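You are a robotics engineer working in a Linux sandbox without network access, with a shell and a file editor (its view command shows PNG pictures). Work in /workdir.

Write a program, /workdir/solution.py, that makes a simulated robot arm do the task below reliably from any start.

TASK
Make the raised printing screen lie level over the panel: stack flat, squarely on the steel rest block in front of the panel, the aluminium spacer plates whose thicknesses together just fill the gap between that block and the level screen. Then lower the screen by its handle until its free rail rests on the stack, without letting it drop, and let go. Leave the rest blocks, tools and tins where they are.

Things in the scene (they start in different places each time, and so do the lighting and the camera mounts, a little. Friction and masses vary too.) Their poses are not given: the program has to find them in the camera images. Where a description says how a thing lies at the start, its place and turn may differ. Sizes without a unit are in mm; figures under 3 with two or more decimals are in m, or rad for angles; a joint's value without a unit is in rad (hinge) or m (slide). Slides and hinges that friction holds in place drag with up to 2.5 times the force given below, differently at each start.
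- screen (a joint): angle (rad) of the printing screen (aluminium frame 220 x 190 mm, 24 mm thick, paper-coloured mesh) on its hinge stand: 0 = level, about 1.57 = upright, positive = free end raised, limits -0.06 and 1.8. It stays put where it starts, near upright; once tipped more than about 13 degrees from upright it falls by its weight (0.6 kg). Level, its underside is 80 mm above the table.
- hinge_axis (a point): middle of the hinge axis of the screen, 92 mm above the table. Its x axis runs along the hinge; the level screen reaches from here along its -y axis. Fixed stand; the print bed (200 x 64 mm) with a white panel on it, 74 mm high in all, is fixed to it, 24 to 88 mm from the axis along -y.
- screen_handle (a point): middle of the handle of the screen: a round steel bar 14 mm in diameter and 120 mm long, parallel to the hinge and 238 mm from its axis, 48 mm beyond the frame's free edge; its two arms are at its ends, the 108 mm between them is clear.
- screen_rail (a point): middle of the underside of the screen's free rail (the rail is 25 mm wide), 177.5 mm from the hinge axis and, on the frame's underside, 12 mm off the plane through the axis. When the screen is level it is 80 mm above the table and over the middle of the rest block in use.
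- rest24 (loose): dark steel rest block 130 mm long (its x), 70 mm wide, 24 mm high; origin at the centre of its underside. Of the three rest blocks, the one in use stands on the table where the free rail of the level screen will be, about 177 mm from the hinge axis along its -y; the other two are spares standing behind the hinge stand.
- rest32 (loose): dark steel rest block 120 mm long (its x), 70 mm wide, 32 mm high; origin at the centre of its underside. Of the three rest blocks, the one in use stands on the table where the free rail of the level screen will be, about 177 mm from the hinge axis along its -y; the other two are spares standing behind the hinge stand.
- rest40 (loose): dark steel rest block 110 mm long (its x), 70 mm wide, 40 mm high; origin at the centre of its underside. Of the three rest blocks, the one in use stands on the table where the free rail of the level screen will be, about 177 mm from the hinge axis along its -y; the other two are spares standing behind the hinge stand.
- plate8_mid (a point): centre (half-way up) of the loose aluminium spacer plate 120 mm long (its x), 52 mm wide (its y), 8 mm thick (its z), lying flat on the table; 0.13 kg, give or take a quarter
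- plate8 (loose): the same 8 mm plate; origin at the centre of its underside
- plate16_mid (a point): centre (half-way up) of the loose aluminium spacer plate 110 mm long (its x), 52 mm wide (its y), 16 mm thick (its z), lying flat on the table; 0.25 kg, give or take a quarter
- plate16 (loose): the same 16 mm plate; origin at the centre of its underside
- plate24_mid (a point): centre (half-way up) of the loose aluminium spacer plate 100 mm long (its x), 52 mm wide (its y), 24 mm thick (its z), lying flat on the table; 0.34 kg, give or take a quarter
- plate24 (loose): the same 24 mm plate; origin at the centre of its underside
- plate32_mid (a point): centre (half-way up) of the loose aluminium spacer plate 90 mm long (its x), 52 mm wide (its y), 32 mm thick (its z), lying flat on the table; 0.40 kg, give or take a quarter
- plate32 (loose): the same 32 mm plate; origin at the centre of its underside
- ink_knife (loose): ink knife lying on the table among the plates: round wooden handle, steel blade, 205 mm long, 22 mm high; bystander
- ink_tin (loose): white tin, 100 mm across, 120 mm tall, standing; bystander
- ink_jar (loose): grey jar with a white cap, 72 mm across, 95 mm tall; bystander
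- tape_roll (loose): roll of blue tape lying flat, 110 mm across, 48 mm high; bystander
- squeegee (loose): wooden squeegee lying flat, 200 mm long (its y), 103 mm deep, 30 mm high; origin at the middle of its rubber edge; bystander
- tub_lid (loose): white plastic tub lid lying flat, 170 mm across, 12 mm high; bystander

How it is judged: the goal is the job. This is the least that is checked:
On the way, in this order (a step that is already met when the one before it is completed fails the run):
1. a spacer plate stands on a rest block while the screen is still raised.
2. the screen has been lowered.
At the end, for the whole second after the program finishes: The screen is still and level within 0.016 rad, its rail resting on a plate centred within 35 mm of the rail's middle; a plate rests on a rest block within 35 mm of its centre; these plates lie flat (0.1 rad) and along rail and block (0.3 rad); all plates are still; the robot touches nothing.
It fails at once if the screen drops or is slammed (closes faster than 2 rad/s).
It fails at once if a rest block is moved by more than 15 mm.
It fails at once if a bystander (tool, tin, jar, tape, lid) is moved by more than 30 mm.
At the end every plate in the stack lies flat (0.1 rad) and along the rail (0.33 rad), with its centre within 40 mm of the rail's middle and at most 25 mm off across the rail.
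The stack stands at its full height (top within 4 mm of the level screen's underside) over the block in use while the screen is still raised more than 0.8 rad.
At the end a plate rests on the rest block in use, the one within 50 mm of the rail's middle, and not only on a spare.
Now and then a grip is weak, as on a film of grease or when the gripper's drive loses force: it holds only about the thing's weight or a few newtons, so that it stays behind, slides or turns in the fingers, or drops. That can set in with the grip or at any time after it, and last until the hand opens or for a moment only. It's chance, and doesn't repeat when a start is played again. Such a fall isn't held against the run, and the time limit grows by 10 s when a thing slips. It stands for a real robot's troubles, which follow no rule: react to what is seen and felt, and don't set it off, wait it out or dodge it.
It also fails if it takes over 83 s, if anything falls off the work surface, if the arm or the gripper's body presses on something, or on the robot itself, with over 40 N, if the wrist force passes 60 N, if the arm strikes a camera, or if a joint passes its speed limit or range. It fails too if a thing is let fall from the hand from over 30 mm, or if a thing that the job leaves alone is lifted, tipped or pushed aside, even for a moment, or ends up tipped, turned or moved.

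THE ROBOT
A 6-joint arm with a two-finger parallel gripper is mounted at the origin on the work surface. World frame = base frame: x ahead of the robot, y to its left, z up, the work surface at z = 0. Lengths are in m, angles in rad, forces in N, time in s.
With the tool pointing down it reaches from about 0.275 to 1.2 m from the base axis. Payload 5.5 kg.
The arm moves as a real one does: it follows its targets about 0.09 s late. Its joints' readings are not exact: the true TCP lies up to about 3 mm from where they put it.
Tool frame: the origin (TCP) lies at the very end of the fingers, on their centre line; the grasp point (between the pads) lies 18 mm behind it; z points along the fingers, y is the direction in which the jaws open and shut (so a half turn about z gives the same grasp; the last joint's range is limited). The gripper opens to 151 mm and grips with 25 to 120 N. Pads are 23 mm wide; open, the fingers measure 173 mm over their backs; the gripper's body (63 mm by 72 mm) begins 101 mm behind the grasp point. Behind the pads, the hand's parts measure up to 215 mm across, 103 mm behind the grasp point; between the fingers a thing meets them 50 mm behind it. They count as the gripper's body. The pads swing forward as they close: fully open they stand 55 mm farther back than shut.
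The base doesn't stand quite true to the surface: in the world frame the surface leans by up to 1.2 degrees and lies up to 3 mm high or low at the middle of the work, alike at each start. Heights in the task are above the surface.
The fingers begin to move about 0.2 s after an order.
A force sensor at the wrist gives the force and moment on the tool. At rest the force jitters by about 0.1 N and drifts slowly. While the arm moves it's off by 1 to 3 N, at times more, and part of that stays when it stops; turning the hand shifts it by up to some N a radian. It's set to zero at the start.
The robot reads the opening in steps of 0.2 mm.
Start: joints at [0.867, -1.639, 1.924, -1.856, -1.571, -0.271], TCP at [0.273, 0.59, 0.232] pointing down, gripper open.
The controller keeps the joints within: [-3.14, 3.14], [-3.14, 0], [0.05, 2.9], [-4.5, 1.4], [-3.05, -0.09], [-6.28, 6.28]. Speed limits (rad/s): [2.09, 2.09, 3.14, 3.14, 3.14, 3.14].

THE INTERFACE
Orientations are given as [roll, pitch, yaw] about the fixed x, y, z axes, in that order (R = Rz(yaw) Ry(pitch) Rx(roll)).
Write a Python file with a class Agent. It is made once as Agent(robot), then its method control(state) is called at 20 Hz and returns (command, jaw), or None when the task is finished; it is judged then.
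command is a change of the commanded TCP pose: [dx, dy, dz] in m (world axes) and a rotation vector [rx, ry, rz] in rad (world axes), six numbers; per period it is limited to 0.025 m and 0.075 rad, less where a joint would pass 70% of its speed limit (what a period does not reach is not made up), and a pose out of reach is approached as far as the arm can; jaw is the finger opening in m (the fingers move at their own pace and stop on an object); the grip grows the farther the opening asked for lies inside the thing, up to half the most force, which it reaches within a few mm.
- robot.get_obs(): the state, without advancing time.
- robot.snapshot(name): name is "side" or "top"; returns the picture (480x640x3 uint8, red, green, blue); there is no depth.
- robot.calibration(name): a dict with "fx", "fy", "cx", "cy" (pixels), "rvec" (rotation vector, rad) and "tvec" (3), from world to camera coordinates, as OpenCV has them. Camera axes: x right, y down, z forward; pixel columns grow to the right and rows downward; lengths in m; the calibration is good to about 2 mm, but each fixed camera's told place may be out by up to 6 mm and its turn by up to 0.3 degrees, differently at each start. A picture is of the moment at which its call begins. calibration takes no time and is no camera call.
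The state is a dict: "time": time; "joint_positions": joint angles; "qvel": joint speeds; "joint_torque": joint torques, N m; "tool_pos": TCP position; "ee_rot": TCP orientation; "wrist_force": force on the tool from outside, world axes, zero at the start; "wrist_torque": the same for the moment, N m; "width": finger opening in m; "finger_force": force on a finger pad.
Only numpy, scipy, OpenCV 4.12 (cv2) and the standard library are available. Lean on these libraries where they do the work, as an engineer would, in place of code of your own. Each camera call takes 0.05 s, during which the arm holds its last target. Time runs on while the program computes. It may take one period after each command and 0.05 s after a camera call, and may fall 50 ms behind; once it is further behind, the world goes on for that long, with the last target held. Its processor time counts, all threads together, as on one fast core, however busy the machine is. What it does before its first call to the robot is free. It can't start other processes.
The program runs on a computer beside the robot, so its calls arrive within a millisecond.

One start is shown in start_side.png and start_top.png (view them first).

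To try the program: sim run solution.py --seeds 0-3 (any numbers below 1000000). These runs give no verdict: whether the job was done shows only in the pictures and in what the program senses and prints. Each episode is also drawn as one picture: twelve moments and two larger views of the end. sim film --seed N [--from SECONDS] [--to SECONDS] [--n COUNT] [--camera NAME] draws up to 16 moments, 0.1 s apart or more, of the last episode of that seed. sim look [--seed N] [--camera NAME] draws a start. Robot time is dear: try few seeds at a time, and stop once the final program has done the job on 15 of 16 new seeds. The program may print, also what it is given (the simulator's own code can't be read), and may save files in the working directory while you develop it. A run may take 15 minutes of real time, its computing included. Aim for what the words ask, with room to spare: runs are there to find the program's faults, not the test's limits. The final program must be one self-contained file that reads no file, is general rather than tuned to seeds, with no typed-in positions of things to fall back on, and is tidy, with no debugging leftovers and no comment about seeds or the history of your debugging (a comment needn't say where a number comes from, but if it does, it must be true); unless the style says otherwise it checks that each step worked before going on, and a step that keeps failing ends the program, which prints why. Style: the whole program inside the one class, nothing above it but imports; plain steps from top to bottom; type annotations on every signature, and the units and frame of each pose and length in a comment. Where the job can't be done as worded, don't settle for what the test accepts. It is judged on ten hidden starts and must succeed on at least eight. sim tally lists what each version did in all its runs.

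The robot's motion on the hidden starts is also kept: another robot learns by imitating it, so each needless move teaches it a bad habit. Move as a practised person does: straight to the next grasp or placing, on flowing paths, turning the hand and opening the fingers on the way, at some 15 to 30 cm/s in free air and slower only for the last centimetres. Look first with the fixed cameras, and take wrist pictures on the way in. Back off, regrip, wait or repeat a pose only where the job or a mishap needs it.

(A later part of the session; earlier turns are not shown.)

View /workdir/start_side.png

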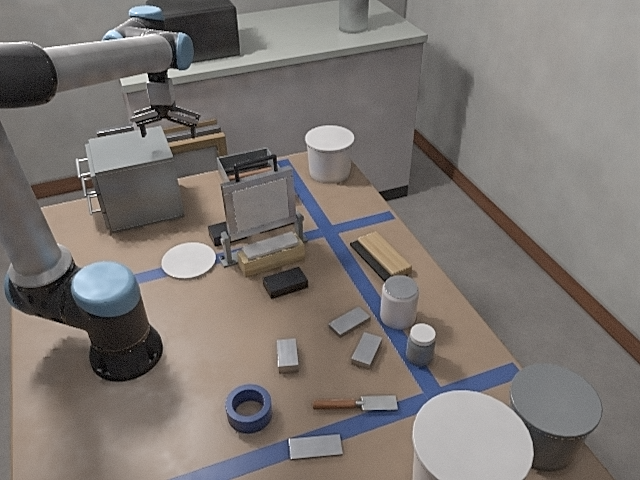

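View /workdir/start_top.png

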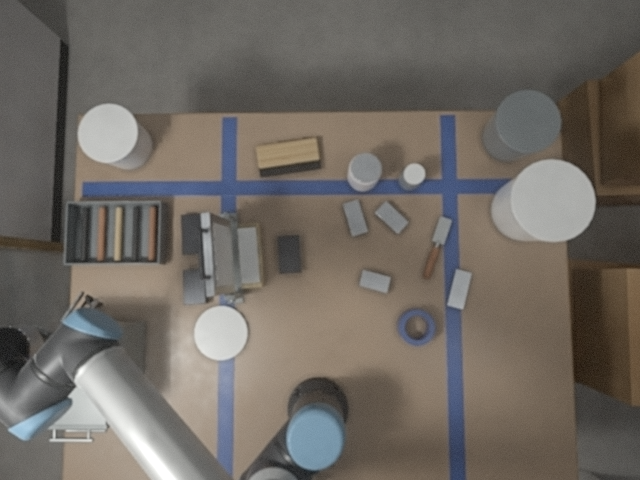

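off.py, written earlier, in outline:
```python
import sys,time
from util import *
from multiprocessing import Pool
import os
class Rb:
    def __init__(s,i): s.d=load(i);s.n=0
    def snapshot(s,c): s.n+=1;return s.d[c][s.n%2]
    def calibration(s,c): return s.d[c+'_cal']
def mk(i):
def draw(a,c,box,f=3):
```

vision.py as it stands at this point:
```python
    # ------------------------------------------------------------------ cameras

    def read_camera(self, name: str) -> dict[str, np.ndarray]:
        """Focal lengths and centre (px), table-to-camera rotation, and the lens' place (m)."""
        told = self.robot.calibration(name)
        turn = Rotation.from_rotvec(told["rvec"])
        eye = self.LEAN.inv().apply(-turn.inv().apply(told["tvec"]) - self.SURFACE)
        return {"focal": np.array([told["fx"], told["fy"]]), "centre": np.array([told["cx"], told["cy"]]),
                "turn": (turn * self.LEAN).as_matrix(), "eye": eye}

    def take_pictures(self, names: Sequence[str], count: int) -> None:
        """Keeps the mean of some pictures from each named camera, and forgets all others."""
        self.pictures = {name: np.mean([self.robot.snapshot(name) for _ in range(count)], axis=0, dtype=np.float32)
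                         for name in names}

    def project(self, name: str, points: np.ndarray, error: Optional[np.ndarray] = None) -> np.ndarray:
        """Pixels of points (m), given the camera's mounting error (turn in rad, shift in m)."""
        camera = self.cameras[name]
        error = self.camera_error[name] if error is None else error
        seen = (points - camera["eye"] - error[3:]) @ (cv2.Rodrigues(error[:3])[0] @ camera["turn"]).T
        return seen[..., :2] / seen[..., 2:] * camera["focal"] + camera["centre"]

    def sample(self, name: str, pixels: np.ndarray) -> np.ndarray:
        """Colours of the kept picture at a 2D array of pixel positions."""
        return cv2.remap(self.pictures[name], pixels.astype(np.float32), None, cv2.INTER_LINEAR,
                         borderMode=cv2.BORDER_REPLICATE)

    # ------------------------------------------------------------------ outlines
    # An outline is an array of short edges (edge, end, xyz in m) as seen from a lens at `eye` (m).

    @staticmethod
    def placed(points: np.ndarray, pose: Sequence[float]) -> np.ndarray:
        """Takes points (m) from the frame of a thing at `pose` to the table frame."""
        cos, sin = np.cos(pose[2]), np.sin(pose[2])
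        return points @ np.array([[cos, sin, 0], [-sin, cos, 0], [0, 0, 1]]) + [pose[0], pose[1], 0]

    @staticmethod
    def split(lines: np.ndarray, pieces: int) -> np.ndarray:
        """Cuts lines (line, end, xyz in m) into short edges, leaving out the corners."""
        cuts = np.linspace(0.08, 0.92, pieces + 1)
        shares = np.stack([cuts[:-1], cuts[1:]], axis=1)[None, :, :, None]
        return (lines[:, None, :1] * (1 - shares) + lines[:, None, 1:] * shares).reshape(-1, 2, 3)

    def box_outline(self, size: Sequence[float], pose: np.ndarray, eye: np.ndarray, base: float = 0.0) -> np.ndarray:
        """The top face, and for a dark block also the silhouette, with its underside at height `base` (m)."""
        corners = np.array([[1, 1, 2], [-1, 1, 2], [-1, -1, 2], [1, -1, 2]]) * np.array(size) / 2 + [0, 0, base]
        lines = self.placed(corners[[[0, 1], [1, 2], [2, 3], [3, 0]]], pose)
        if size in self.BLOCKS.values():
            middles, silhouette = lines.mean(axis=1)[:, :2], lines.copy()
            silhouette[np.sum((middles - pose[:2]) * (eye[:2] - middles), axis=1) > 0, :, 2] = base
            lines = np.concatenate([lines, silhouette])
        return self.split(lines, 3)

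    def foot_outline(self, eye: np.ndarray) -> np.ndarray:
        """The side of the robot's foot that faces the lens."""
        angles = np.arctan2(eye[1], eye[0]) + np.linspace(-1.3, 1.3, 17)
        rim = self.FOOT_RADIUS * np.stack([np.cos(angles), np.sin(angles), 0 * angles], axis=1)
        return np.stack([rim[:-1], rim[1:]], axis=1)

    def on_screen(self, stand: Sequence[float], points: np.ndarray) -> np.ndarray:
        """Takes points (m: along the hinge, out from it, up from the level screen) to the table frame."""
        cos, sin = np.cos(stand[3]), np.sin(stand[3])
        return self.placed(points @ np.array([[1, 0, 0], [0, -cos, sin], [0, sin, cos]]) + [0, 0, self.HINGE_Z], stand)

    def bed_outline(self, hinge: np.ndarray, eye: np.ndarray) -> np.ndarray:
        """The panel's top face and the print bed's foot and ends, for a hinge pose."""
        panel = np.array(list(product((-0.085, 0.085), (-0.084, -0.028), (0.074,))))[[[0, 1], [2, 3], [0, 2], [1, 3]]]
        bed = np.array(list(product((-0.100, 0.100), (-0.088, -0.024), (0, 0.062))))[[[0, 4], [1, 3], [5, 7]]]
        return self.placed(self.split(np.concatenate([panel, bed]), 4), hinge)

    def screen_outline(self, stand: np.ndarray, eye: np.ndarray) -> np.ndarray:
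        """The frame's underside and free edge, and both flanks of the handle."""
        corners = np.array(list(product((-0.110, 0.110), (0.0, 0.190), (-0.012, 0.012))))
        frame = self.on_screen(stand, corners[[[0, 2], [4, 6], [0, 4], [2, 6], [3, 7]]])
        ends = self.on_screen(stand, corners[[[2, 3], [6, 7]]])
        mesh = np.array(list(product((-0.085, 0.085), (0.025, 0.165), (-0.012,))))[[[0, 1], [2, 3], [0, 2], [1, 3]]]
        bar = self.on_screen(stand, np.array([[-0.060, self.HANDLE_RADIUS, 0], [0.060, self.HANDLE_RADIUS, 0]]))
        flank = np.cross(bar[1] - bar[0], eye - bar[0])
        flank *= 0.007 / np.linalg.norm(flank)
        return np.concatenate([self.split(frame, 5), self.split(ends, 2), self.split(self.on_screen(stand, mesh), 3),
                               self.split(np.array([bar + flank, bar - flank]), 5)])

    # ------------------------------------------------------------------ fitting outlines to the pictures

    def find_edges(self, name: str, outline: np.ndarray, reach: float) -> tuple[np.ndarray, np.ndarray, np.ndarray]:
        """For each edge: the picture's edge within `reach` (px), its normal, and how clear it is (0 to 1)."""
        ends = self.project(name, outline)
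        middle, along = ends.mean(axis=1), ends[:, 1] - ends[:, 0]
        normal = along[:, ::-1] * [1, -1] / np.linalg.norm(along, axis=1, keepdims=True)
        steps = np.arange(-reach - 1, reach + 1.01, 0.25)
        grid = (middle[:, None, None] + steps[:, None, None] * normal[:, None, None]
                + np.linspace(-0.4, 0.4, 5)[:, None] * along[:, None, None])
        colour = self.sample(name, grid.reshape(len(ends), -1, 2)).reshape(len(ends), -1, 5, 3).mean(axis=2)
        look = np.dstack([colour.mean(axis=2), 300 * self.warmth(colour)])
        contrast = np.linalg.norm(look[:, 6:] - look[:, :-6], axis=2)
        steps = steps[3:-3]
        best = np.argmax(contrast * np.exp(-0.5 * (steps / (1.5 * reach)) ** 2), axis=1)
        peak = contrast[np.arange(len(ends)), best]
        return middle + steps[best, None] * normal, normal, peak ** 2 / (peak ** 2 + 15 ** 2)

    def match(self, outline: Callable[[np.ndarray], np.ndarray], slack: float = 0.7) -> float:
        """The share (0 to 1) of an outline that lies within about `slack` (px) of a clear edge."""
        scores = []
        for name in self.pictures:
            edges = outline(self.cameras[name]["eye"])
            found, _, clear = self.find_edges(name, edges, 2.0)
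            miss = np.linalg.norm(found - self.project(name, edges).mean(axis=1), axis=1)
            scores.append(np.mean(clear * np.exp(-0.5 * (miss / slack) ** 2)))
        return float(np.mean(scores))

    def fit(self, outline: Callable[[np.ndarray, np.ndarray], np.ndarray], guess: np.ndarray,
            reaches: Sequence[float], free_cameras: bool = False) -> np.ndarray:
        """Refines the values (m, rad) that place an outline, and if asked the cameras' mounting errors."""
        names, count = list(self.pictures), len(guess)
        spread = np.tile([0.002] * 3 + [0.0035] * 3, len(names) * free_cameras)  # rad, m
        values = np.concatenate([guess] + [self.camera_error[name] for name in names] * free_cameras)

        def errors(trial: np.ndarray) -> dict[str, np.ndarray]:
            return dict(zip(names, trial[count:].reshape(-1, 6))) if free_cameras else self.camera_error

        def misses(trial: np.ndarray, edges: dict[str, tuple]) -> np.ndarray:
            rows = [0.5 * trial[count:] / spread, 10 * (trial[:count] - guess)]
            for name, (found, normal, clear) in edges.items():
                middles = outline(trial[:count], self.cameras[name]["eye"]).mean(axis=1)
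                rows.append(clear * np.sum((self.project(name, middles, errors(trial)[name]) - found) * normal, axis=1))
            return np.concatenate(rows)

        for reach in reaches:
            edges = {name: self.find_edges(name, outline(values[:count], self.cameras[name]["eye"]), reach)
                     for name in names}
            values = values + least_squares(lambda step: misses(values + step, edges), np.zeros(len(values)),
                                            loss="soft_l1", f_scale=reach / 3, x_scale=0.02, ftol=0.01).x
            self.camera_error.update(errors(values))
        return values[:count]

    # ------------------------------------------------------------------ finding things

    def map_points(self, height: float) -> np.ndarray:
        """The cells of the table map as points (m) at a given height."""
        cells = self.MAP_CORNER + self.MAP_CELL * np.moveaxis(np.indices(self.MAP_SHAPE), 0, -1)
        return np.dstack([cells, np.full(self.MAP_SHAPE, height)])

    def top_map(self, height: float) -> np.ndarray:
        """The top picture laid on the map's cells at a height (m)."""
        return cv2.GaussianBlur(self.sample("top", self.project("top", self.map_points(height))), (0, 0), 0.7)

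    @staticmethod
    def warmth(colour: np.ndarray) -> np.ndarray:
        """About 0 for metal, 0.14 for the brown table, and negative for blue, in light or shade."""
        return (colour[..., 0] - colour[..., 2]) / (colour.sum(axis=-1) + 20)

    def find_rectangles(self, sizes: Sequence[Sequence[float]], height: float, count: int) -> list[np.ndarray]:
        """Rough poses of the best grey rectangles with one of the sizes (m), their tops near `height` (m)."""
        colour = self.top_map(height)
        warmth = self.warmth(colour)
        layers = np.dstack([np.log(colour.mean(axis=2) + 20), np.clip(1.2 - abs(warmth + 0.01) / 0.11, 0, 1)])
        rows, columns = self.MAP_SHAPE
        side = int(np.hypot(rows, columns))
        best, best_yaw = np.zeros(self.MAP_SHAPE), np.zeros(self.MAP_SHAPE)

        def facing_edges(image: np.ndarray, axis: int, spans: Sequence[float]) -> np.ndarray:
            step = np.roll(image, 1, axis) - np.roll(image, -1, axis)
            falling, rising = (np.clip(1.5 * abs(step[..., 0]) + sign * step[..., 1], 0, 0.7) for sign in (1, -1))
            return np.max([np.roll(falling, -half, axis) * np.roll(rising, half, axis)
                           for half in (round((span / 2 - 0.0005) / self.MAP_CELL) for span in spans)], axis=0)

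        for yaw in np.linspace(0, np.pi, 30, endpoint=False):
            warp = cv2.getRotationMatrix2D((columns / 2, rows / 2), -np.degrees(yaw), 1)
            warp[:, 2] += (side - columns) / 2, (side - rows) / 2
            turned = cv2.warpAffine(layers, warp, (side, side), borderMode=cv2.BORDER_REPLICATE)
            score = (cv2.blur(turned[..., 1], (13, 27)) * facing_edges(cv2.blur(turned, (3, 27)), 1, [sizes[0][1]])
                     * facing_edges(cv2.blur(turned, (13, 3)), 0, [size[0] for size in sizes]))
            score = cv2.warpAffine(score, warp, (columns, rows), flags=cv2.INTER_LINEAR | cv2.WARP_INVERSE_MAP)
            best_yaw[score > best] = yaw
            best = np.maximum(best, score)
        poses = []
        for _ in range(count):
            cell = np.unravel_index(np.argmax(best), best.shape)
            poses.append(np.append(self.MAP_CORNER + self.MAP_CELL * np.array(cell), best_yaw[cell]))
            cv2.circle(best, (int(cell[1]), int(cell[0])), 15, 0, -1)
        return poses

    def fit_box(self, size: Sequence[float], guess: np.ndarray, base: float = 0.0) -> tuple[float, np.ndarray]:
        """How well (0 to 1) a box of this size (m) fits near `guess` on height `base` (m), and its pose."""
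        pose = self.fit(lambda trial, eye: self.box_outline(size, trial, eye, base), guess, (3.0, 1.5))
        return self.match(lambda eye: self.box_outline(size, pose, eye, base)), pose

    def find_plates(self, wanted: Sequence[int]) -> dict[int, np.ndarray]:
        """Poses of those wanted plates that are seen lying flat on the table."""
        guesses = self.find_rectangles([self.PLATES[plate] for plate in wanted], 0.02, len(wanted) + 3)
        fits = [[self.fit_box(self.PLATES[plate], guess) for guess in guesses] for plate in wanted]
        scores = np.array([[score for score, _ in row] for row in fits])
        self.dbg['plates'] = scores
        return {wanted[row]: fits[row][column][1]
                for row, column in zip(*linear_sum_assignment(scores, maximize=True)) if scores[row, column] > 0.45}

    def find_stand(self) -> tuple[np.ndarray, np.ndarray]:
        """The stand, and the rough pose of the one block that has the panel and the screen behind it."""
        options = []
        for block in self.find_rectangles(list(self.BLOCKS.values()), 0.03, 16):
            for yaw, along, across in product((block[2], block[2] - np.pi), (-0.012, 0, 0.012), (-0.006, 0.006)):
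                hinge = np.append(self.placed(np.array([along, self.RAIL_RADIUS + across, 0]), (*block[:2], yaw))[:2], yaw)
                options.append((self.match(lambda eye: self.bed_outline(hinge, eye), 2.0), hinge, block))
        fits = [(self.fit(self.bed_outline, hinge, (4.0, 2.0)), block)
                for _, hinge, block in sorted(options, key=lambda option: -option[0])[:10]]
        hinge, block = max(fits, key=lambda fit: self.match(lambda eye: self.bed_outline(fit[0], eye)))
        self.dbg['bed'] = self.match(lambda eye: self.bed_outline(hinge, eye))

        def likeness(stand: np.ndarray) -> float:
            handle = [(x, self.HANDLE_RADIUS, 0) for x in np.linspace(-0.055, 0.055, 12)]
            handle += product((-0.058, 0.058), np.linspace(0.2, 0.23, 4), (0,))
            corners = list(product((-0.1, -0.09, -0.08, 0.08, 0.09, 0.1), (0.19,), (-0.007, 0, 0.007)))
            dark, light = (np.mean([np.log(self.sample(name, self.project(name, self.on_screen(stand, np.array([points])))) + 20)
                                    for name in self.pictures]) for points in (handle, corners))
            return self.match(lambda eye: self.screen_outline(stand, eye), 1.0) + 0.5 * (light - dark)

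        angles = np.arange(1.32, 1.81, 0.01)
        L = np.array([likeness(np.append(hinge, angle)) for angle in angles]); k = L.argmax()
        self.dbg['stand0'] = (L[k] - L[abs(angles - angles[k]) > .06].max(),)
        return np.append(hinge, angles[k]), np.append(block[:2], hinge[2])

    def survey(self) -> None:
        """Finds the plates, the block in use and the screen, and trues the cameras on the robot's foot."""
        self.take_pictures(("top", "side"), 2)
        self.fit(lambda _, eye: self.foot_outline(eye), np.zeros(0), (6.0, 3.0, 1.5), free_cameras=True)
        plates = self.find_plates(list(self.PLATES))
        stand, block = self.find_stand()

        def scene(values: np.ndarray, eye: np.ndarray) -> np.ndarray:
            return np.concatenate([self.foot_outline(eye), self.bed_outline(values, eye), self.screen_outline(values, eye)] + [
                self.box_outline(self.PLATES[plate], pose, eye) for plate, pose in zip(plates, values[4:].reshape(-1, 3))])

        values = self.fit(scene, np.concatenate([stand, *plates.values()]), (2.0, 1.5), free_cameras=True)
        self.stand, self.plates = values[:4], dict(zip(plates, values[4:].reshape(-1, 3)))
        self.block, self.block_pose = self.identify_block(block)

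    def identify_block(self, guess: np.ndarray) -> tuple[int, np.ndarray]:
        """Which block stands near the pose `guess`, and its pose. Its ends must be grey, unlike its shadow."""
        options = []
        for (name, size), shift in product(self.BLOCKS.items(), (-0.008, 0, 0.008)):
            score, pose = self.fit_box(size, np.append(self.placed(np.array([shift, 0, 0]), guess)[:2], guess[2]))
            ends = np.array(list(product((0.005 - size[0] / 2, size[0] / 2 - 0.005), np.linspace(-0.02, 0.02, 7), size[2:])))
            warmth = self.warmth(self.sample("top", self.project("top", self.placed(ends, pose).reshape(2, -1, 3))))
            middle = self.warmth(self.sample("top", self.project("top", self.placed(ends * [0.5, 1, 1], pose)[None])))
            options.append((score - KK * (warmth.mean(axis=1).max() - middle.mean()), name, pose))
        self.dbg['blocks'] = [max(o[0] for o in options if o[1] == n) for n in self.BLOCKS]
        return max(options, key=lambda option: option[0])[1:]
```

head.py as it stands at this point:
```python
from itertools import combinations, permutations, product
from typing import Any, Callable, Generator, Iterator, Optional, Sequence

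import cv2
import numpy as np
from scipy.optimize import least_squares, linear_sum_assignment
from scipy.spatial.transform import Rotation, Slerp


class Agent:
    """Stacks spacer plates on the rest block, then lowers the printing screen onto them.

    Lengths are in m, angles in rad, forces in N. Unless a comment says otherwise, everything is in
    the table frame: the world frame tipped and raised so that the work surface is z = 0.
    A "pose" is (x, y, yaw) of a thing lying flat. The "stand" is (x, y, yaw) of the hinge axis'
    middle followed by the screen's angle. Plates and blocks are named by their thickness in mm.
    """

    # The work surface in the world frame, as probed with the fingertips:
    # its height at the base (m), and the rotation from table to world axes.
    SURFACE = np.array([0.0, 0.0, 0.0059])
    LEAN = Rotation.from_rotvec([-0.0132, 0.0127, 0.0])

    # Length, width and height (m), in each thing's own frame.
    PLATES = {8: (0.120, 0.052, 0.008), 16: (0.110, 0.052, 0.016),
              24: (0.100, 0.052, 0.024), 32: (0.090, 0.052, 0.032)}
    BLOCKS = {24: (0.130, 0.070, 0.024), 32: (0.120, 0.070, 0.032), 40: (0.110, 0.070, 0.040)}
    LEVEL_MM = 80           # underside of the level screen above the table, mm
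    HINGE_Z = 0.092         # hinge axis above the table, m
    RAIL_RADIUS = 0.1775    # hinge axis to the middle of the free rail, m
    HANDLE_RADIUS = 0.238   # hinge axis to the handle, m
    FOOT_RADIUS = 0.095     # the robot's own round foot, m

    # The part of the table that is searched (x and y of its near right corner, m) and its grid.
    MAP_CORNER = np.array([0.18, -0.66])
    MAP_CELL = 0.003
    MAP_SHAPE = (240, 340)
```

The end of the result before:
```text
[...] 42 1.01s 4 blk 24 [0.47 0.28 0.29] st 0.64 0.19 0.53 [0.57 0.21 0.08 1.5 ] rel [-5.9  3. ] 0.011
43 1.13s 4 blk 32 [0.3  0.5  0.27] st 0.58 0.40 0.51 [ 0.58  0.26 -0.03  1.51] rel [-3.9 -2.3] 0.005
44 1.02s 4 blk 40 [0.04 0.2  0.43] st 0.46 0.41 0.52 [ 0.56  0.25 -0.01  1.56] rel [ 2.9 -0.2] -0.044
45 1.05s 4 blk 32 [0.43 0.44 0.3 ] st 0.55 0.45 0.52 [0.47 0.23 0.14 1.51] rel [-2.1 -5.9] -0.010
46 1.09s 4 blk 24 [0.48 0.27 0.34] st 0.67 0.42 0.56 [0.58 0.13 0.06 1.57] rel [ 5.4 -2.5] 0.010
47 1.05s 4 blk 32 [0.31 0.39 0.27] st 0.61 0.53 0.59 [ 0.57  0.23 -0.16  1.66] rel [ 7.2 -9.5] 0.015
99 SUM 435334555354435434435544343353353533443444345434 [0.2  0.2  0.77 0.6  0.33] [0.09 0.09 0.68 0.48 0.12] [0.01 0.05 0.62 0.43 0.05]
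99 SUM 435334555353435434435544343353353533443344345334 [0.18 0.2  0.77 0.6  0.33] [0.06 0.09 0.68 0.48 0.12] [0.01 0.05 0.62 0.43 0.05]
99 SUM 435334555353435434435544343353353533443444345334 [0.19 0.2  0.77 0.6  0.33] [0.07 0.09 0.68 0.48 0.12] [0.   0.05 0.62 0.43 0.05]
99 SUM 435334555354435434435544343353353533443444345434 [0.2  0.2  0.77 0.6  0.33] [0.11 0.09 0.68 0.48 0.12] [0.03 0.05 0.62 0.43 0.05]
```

```bash
cd /workdir; export OMP_NUM_THREADS=1; sed -i 's/score - KK \*/score - 3 */' vision.py; cat >> vision.py <<'E'

    def map_obstacles(self) -> None:
        """Marks the map cells taken by anything but plates, with a generous guess of their height (m)."""
        def disc(cells: int) -> np.ndarray:
            return cv2.getStructuringElement(cv2.MORPH_ELLIPSE, (cells, cells))

        cells, warmth = self.map_points(0.01), self.warmth(self.top_map(0.01))
        taken = ((warmth > -0.05) & (warmth < 0.06) | (warmth > np.median(warmth) + 0.06)).astype(np.uint8)
        boxes = [(self.PLATES[plate], pose) for plate, pose in self.plates.items()]
        for size, pose in boxes + [(self.BLOCKS[self.block], self.block_pose)]:
            taken[self.box_distance(cells, pose, size) < 0.003 + size[2] / 5] = 0
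        taken = cv2.morphologyEx(taken, cv2.MORPH_OPEN, disc(5))
        broad = cv2.morphologyEx(taken, cv2.MORPH_OPEN, disc(19))  # tins and jars are broad, the knife is not
        heights = np.maximum(0.025 * cv2.dilate(taken, disc(3)), 0.12 * cv2.dilate(broad, disc(5)))
        heights[self.box_distance(cells, self.block_pose, self.BLOCKS[self.block]) < 0] = 0.04

        radius = self.MAP_CELL * np.hypot(*(np.indices((45, 45)) - 22))
        ring, rim = abs(radius - 0.046) < 0.008, abs(abs(radius - 0.046) - 0.016) < 0.004
        roll = cv2.filter2D(self.warmth(self.top_map(0.048)), -1, (rim / rim.sum() - ring / ring.sum()).astype(np.float32))
        cv2.circle(heights, cv2.minMaxLoc(roll)[3], round(0.057 / self.MAP_CELL), 0.048, -1)
        self.obstacles = np.column_stack([cells[heights > 0][:, :2], heights[heights > 0]])

    def box_distance(self, points: np.ndarray, pose: Sequence[float], size: Sequence[float]) -> np.ndarray:
        """How far (m) points lie outside a rectangle's footprint; negative inside."""
        local = self.placed(points - [pose[0], pose[1], 0], (0, 0, -pose[2]))
        return np.max(abs(local[..., :2]) - np.array(size[:2]) / 2, axis=-1)

    # ------------------------------------------------------------------ planning

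    def things_around(self, plate: int) -> np.ndarray:
        """Points (x, y, height in m) on everything but this plate and the stack."""
        shares = np.array(list(product(np.linspace(-0.5, 0.5, 31), np.linspace(-0.5, 0.5, 17), (1,))))
        return np.concatenate([self.obstacles] + [self.placed(shares * self.PLATES[other], pose)
                                                  for other, pose in self.plates.items() if other != plate])

    def plan_grasp(self, plate: int, pose: np.ndarray, base: float) -> dict[str, float]:
        """The grasp with most room on a plate whose underside is at height `base` (m).

        Gives its cost, its shift along the plate, the span gripped and the opening (m), and the hand's
        turn from the plate's yaw (rad). Across the middle, with room on both sides, costs nothing.
        """
        length, width, _ = self.PLATES[plate]
        near = self.things_around(plate)
        near = near[(np.linalg.norm(near[:, :2] - pose[:2], axis=1) < 0.14) & (near[:, 2] > base)]
        ways = [(0.0, width, shift) for shift in np.linspace(-0.02, 0.02, 9)] + [(np.pi / 2, length, 0.0)] * (plate > 8)
        grasps = []
        for (turn, span, shift), margin in product(ways, (0.012, 0.009, 0.006)):
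            opening = span + 2 * margin
            hand = (*self.placed(np.array([shift, 0, 0]), pose)[:2], pose[2] + turn)
            room = np.where(near[:, 2] > base + 0.035, self.box_distance(near, hand, (0.045, opening + 0.066)),
                            self.box_distance(near, hand, (0.025, opening + 0.024)))
            crowding = np.sum(np.maximum(0.008 - room, 0) ** 2) / 0.008 ** 2 / 3
            grasps.append({"cost": crowding + (shift / 0.015) ** 2 + ((0.012 - margin) / 0.004) ** 2 + 2 * turn,
                           "shift": shift, "span": span, "opening": opening, "turn": turn})
        return min(grasps, key=lambda grasp: grasp["cost"])

    def choose_plate(self) -> int:
        """The next plate of the handiest set that just fills what is left of the gap."""
        gap = self.LEVEL_MM - self.block - sum(self.stack)
        sets = [plates for count in (1, 2, 3) for plates in combinations(sorted(self.plates), count) if sum(plates) == gap]
        if not sets:
            raise RuntimeError(f"the plates seen lying flat, {sorted(self.plates)} mm, cannot fill the {gap} mm gap")
        costs = {plate: self.plan_grasp(plate, pose, 0.0)["cost"] for plate, pose in self.plates.items()}
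        best = min(sets, key=lambda plates: sum(costs[plate] + 6 + 2 * (plate == 8) for plate in plates))
        return min(best, key=lambda plate: costs[plate] > 2)  # the longest goes lowest, unless it is hemmed in
E
python3 - <<'E'
from off import *
def f(i):
    a=mk(i);t=time.time();a.map_obstacles();a.stack=[];p=a.choose_plate();t=time.time()-t
    im=a.top_map(.01)[:,:,::-1].copy();ij=np.round((a.obstacles[:,:2]-a.MAP_CORNER)/a.MAP_CELL).astype(int)
    h=a.obstacles[:,2:];im[ij[:,0],ij[:,1]]=.6*im[ij[:,0],ij[:,1]]+.4*np.where(h>.1,[0,0,255],np.where(h>.03,[255,0,255],[0,255,255]))
    im=np.ascontiguousarray(im.astype(np.uint8));s=''
    for k,pose in a.plates.items():
        g=a.plan_grasp(k,pose,0);hand=(*a.placed(np.array([g['shift'],0,0]),pose)[:2],pose[2]+g['turn'])
        if g['cost']>.3:s+=' %d:c%.1f s%.0f o%.0f'%(k,g['cost'],g['shift']*1e3,g['opening']*1e3)
        for sg in(-1,1):
            q=a.placed(np.array([[x,sg*(g['opening']/2+y),0] for x,y in((-.012,0),(.012,0),(.012,.011),(-.012,.011))]),hand)
            cv2.fillPoly(im,[(((q[:,:2]-a.MAP_CORNER)/a.MAP_CELL)[:,::-1]*16).astype(np.int32)],(0,255,0) if k==p else (0,0,0),8,4)
    print(i,a.block,p,'%.2f'%t,s);return im[::-1,::-1][10:,60:]
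ims=[f(i) for i in range(48)]
cv2.imwrite('a.png',np.vstack([np.hstack(ims[k:k+7]) for k in range(0,42,7)]+[np.hstack(ims[41:])]))
E
```

View /workdir/a.png

```text
0 32 16 0.07  32:c3.2 s0 o114
1 24 24 0.05  8:c86.1 s20 o64
2 40 16 0.06 
3 24 24 0.06  8:c1.9 s-5 o70
4 24 24 0.06  32:c0.5 s0 o76
5 32 16 0.05 
6 40 16 0.06  32:c8.8 s0 o102
7 40 16 0.06 
8 40 16 0.06 
9 24 24 0.05  24:c2.0 s15 o70
10 40 8 0.06  24:c12.9 s-20 o64
11 32 16 0.06 
12 32 32 0.07  16:c2.8 s-15 o70 24:c22.2 s0 o64 32:c1.1 s-15 o76
13 24 24 0.06  8:c3.0 s-20 o70
14 40 8 0.06  24:c13.9 s0 o64
15 32 16 0.08  8:c331.6 s-5 o64 24:c3.1 s0 o124 32:c373.9 s20 o64
16 24 24 0.07  8:c9.5 s-20 o64 32:c31.3 s20 o64
17 32 32 0.05  16:c4.3 s0 o128
18 32 8 0.06  16:c0.7 s0 o70 32:c10.2 s-20 o64
19 24 24 0.06 
20 40 24 0.05  16:c3.1 s0 o134 24:c0.7 s0 o70 32:c2.0 s20 o76
21 40 16 0.05 
22 32 16 0.05  8:c4.1 s10 o64
23 32 16 0.05 
24 24 24 0.05 
25 32 16 0.07  8:c87.6 s-20 o64 24:c6.0 s15 o76 32:c12.2 s0 o102
26 24 32 0.06  24:c3.1 s0 o124
27 24 24 0.05 
28 40 16 0.06  16:c0.6 s-10 o76
29 24 24 0.05 
30 24 8 0.07  16:c1.0 s-15 o76 24:c47.0 s0 o112
31 40 16 0.05  24:c0.7 s0 o70
32 24 24 0.06 
33 40 16 0.06 
34 24 24 0.07  8:c325.1 s20 o64 16:c3.0 s15 o76
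35 24 24 0.06  32:c0.7 s10 o76
36 32 16 0.06  8:c1.1 s-15 o76
37 32 32 0.06  16:c17.0 s0 o122
38 24 24 0.06  16:c0.9 s-10 o76
39 32 16 0.06  16:c1.1 s15 o76
40 32 32 0.06  16:c2.1 s20 o76 32:c1.0 s-10 o76
41 32 16 0.07  24:c4.1 s20 o70
42 24 24 0.06  16:c3.1 s0 o134
43 32 16 0.06 
44 40 16 0.05 
45 32 16 0.05 
46 24 24 0.05  8:c19.5 s20 o64 32:c0.6 s-10 o76
47 32 16 0.05
```

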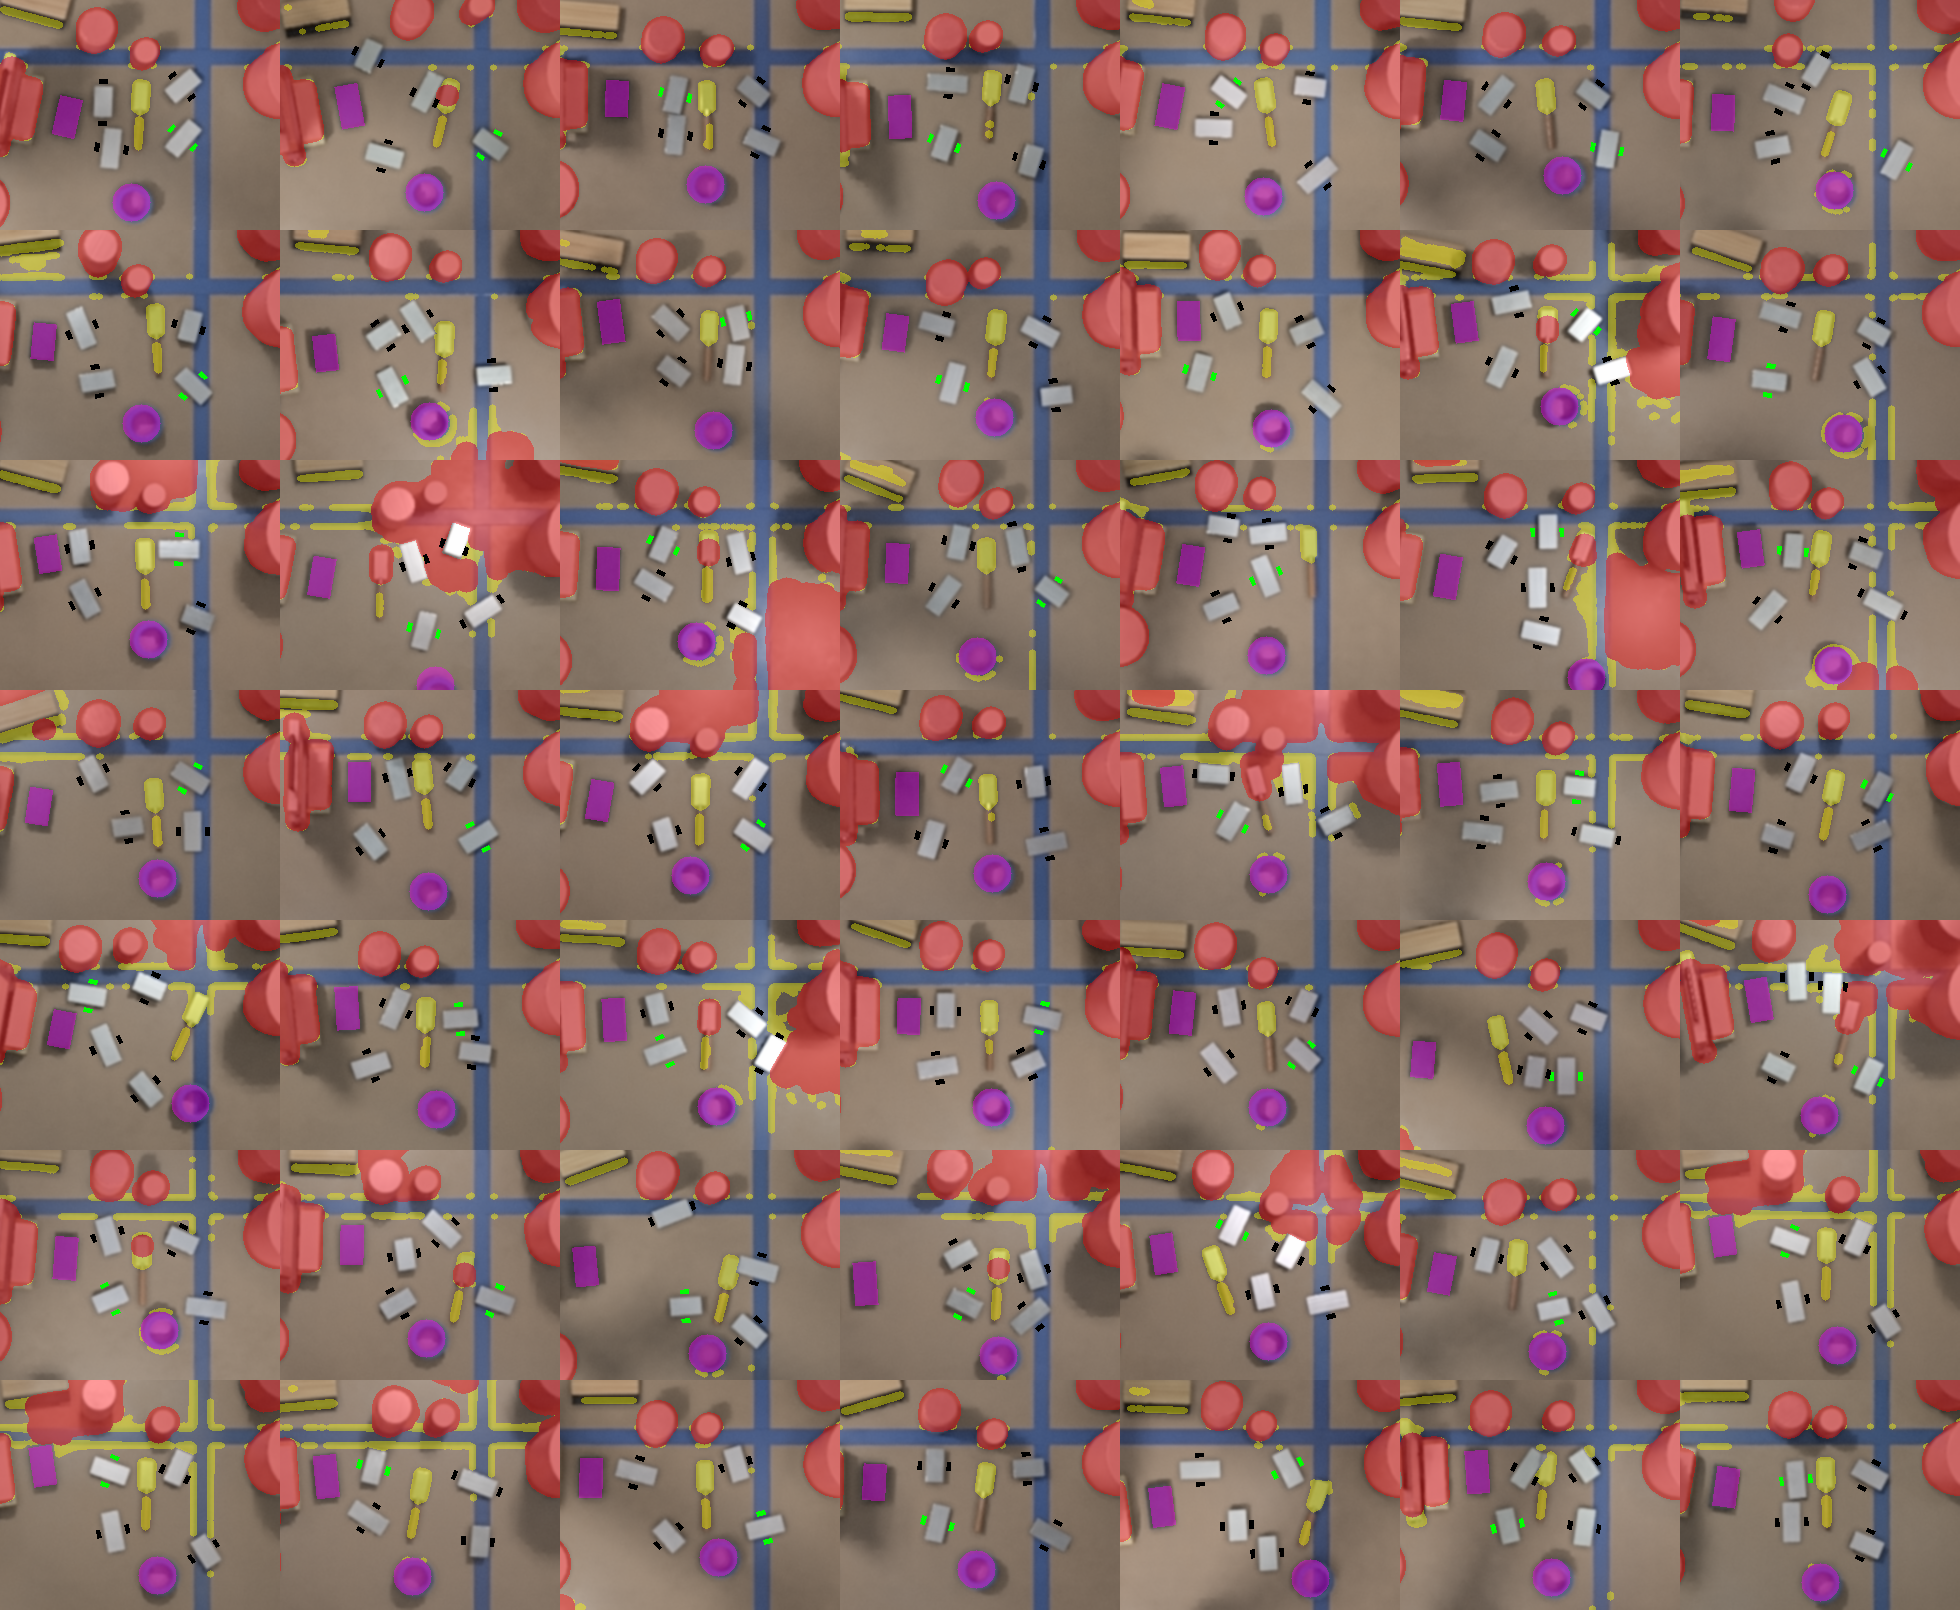

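```bash
cd /workdir; export OMP_NUM_THREADS=1; python3 - <<'E'
s=open('vision.py').read()
a=s.index('    def map_obstacles(');b=s.index('    def box_distance(')
s=s[:a]+'''    def find_disc(self, radius: float, height: float) -> np.ndarray:
        """The centre (x, y) of the round top with this radius and height (m) that both cameras see best."""
        x, y = self.MAP_CELL * (np.indices((45, 45)) - 22)
        ring = np.exp(-0.5 * ((np.hypot(x, y) - radius) / 0.003) ** 2 + 2j * np.arctan2(y, x))
        votes = np.zeros(self.MAP_SHAPE)
        for name in self.pictures:
            along_x, along_y = np.gradient(self.picture_map(name, height), axis=(0, 1))
            edge = np.sum((along_x + 1j * along_y) ** 2, axis=2)
            edge /= abs(edge) + 50
            votes += cv2.filter2D(edge.real, -1, ring.real) + cv2.filter2D(edge.imag, -1, ring.imag)
        return self.MAP_CORNER + self.MAP_CELL * np.array(cv2.minMaxLoc(votes)[3][::-1])

    def find_knife(self) -> np.ndarray:
        """The pose of the knife's blade: the grey rectangle with a wooden handle towards its -x."""
        def outline(pose: np.ndarray, eye: np.ndarray) -> np.ndarray:
            flanks = np.array(list(product((-0.011, 0.011), (-0.16, -0.06), (0.011,))))[:, [1, 0, 2]].reshape(2, 2, 3)
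            return np.concatenate([self.box_outline(self.BLADE, pose, eye), self.placed(self.split(flanks, 4), pose)])

        def wood(pose: np.ndarray) -> float:
            lines = np.array(list(product((-0.022, 0, 0.022), np.linspace(-0.15, -0.07, 9), (0.015,))))[:, [1, 0, 2]]
            left, middle, right = self.warmth(self.sample("top", self.project("top", self.placed(lines, pose).reshape(3, -1, 3))))
            return float(np.mean(middle - np.maximum(np.maximum(left, right), 0.1)))

        guesses = [blade + [0, 0, flip + turn] for blade in self.find_rectangles([self.BLADE], 0.01, 8)
                   for flip, turn in product((0, np.pi), (-0.08, 0, 0.08))]
        return self.fit(outline, max(guesses, key=wood), (3.0, 1.5))

    def find_obstacles(self) -> np.ndarray:
        """Points (x, y, height in m) on the block in use, the knife, the tin, the jar and the tape."""
        knife = self.find_knife()
        handle = np.append(self.placed(np.array([-0.105, 0, 0]), knife)[:2], knife[2])
        points = [self.box_points(self.BLADE, knife), self.box_points((0.12, 0.022, 0.022), handle),
                  self.box_points(self.BLOCKS[self.block], self.block_pose)]
        angles = np.linspace(0, 2 * np.pi, 80)
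        for top_radius, radius, height in self.ROUND_THINGS:
            x, y = self.find_disc(top_radius, height)
            points.append(np.column_stack([x + radius * np.cos(angles), y + radius * np.sin(angles), 0 * angles + height]))
        return np.concatenate(points)

    def box_points(self, size: Sequence[float], pose: np.ndarray) -> np.ndarray:
        """Points (x, y, height in m) around the top of a box that stands on the table."""
        corners = np.array([[1, 1, 2], [-1, 1, 2], [-1, -1, 2], [1, -1, 2]]) * np.array(size) / 2
        return self.placed(np.linspace(corners, np.roll(corners, 1, axis=0), 25).reshape(-1, 3), pose)

'''+s[b:]
a=s.index('        shares = np.array(list(product(np.linspace(-0.5');b=s.index('    def plan_grasp(')
s=s[:a]+'''        return np.concatenate([self.obstacles] + [self.box_points(self.PLATES[other], pose)
                                                  for other, pose in self.plates.items() if other != plate])

'''+s[b:]
s=s.replace('''    def top_map(self, height: float) -> np.ndarray:
        """The top picture laid''','''    def picture_map(self, name: str, height: float) -> np.ndarray:
        """A camera's picture laid''').replace('self.sample("top", self.project("top", self.map_points(height)))','self.sample(name, self.project(name, self.map_points(height)))').replace("self.top_map(height)",'self.picture_map("top", height)')
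s=s.replace("crowding = np.sum(np.maximum(0.008 - room, 0) ** 2) / 0.008 ** 2 / 3","crowding = (max(0.012 - np.min(room, initial=1.0), 0) / 0.004) ** 2")
s=s.replace("((0.012 - margin) / 0.004) ** 2 + 2 * turn","((0.012 - margin) / 0.004) ** 2 + 3 * turn").replace("costs[plate] > 2","costs[plate] > 4")
s=s.replace('''self.identify_block(block)
''','''self.identify_block(block)
        self.obstacles = self.find_obstacles()
''')
open('vision.py','w').write(s)
s=open('head.py').read()
s=s.replace('''    LEVEL_MM''','''    BLADE = (0.085, 0.042, 0.010)
    # Radius of the top, greatest radius and height (m) of the tin, the jar and the tape.
    ROUND_THINGS = ((0.048, 0.050, 0.120), (0.032, 0.036, 0.095), (0.055, 0.055, 0.048))
    LEVEL_MM''').replace("(240, 340)","(250, 340)")
open('head.py','w').write(s)
E
cat > off2.py <<'E'
from off import *
def f(i):
    a=mk(i);a.stack=[];p=a.choose_plate()
    im=a.picture_map('top',.01)[:,:,::-1].copy();ij=np.round((a.obstacles[:,:2]-a.MAP_CORNER)/a.MAP_CELL).astype(int).clip(0,np.array(a.MAP_SHAPE)-1)
    h=a.obstacles[:,2:];im[ij[:,0],ij[:,1]]=np.where(h>.1,[0,0,255],np.where(h>.03,[255,0,255],[0,255,255]))
    im=np.ascontiguousarray(im.astype(np.uint8));s=''
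    for k,pose in a.plates.items():
        g=a.plan_grasp(k,pose,0);hand=(*a.placed(np.array([g['shift'],0,0]),pose)[:2],pose[2]+g['turn'])
        if g['cost']>.3:s+=' %d:c%.1f s%.0f o%.0f'%(k,g['cost'],g['shift']*1e3,g['opening']*1e3)
        for sg in(-1,1):
            q=a.placed(np.array([[x,sg*(g['opening']/2+y),0] for x,y in((-.012,0),(.012,0),(.012,.011),(-.012,.011))]),hand)
            cv2.fillPoly(im,[(((q[:,:2]-a.MAP_CORNER)/a.MAP_CELL)[:,::-1]*16).astype(np.int32)],(0,255,0) if k==p else (0,0,0),8,4)
    print(i,a.block,p,'%.2f'%a.T,s);return im[::-1,::-1][10:,60:]
ims=Pool(4).map(f,range(48))
cv2.imwrite('a.png',np.vstack([np.hstack(ims[k:k+7]) for k in range(0,42,7)]+[np.hstack(ims[41:])]))
E
python3 off2.py | sort -n
```

View /workdir/a.png

```text
0 32 16 1.31  32:c0.5 s0 o76
1 24 24 1.15  8:c13.5 s20 o64
2 40 16 1.14 
3 24 24 1.35  8:c5.2 s-15 o64
4 24 24 1.09 
5 32 16 1.11 
6 40 16 1.34  32:c4.7 s0 o114
7 40 16 1.14  8:c2.0 s-15 o70
8 40 16 1.14 
9 24 24 1.32 
10 40 8 1.16  24:c19.1 s0 o64
11 32 16 1.14 
12 32 32 1.09  16:c4.7 s0 o134
13 24 24 1.10  8:c5.3 s-20 o64
14 40 8 1.11  24:c4.7 s0 o124
15 32 8 1.12  32:c56.7 s10 o64
16 24 24 1.07 
17 32 16 1.06  24:c1.3 s10 o70
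18 32 16 1.14  16:c3.0 s0 o64 32:c5.4 s0 o108
19 24 24 1.17 
20 40 16 1.16  24:c0.8 s0 o70
21 40 16 1.13 
22 32 16 1.10  8:c4.2 s5 o64
23 32 16 1.11 
24 24 24 1.12 
25 32 16 1.16 
26 24 24 1.17 
27 24 24 1.11 
28 40 8 1.15  16:c2.1 s-20 o76
29 24 24 1.18 
30 24 24 1.11 
31 40 8 1.11  24:c2.7 s0 o70
32 24 24 1.11 
33 40 16 1.18 
34 24 24 1.18  8:c0.4 s10 o76
35 24 24 1.17 
36 32 16 1.12  24:c0.6 s0 o70
37 32 32 1.12  16:c21.6 s-20 o64 24:c0.5 s-10 o76
38 24 24 1.08 
39 32 16 1.12 
40 32 16 1.16  32:c2.8 s-20 o76
41 32 16 1.13 
42 24 24 1.11 
43 32 16 1.15 
44 40 16 1.09 
45 32 16 1.14 
46 24 24 1.15  8:c19.5 s20 o64
47 32 16 1.17
```

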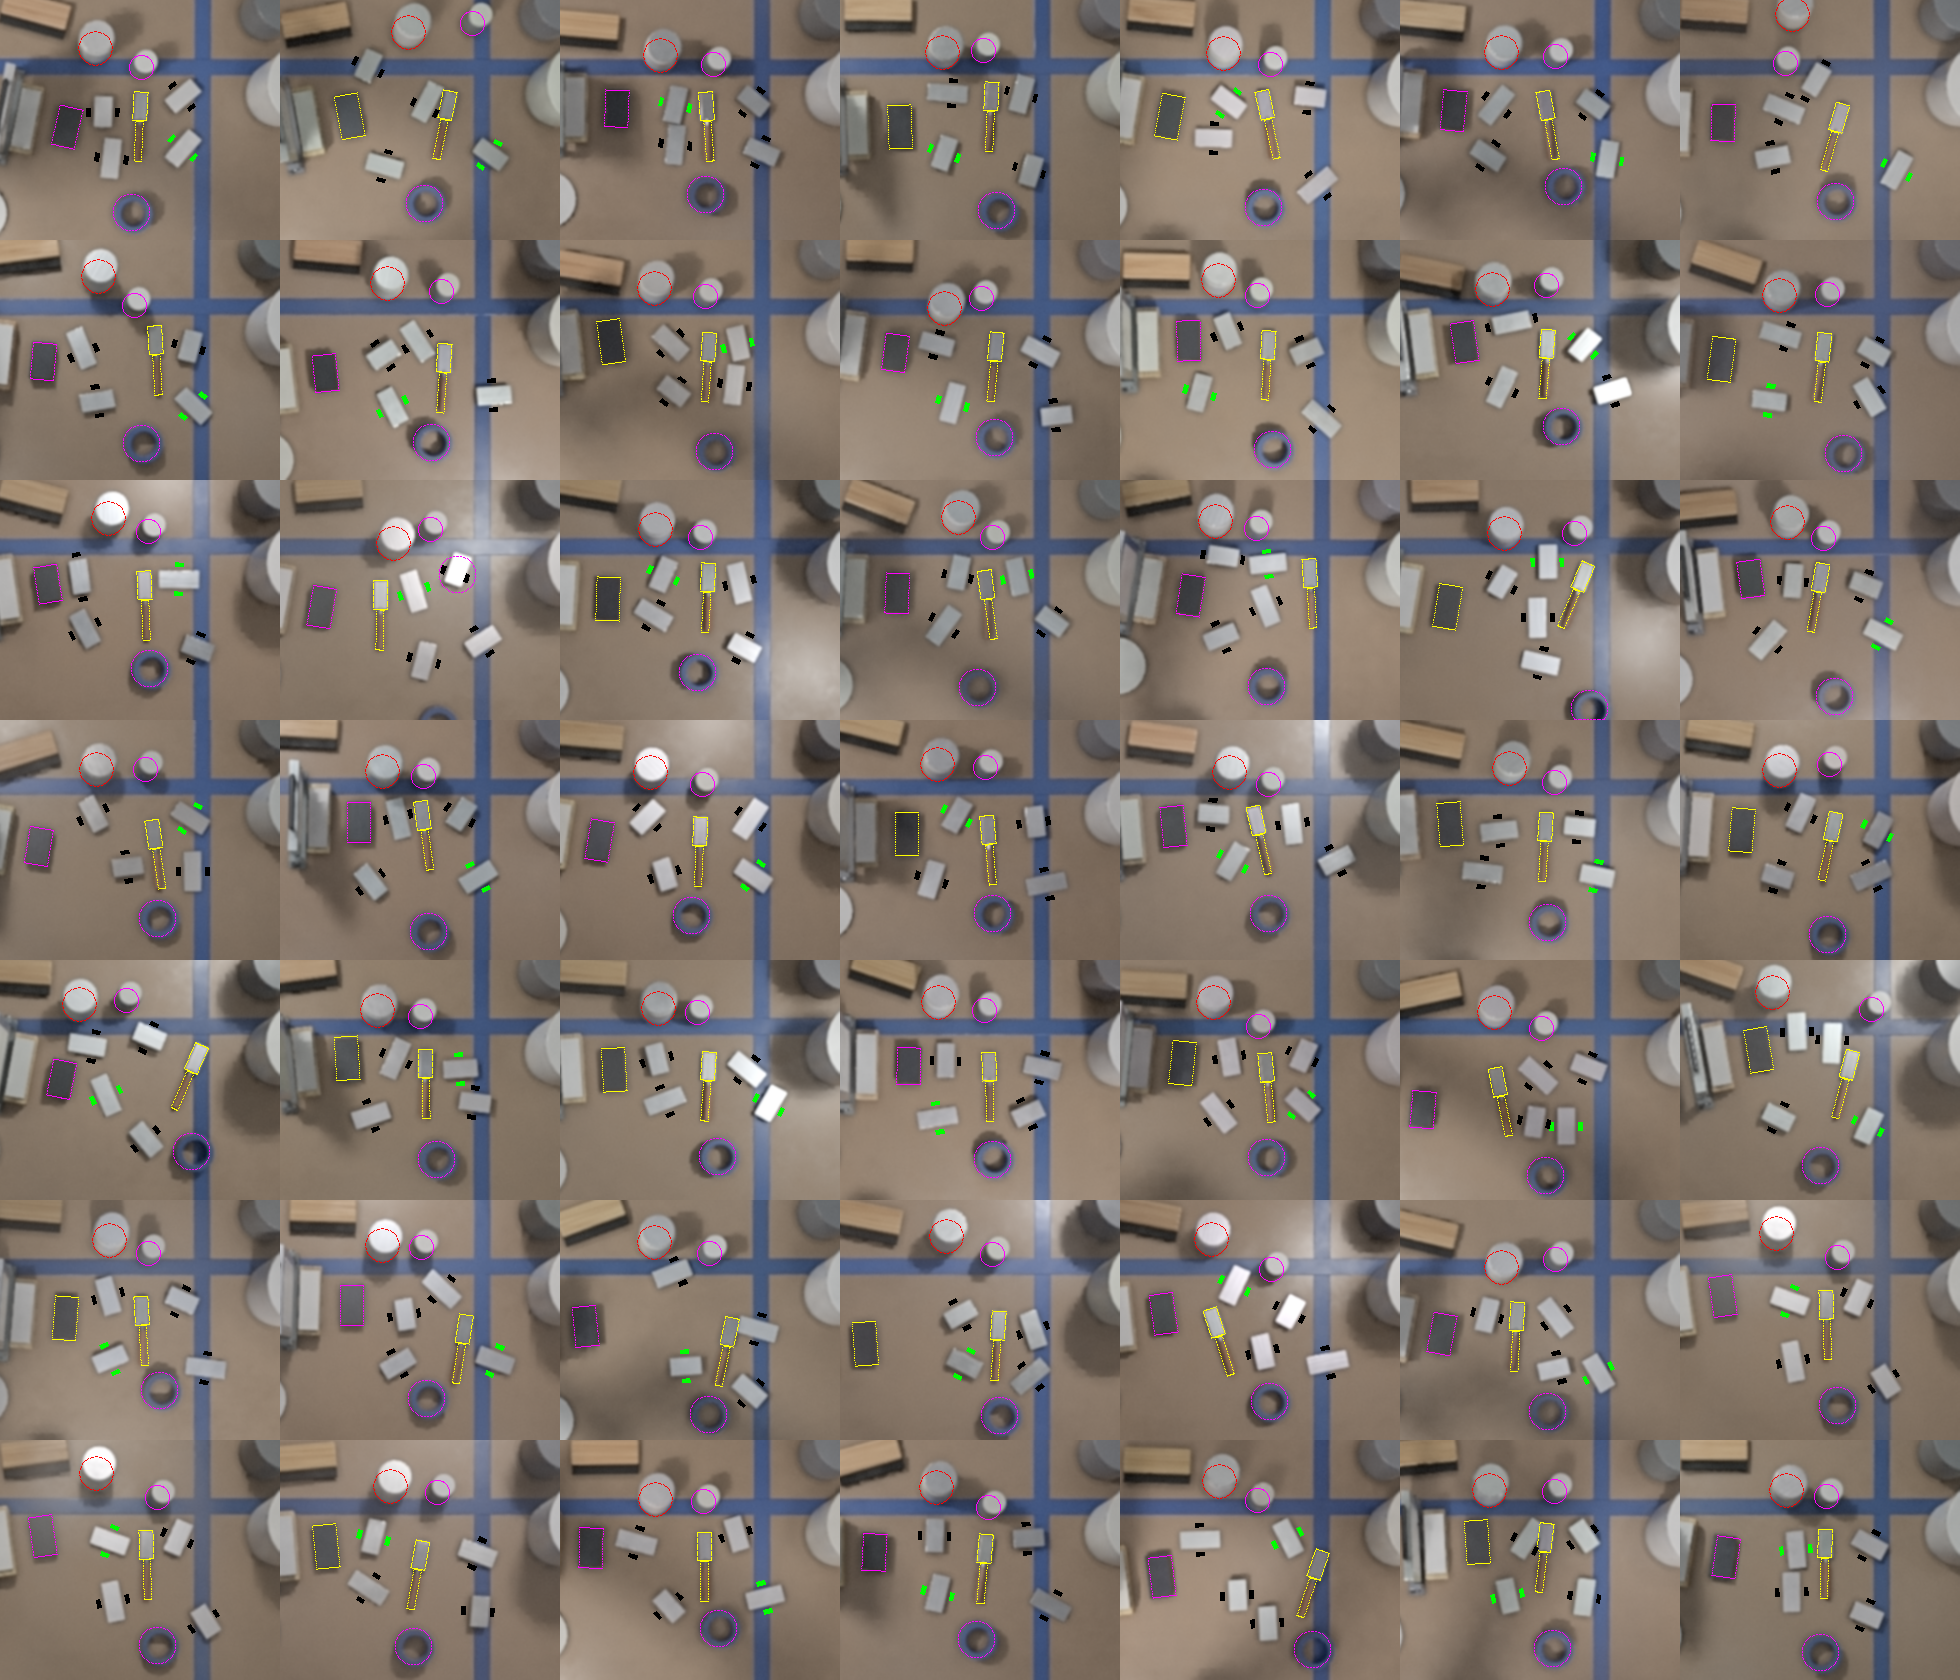

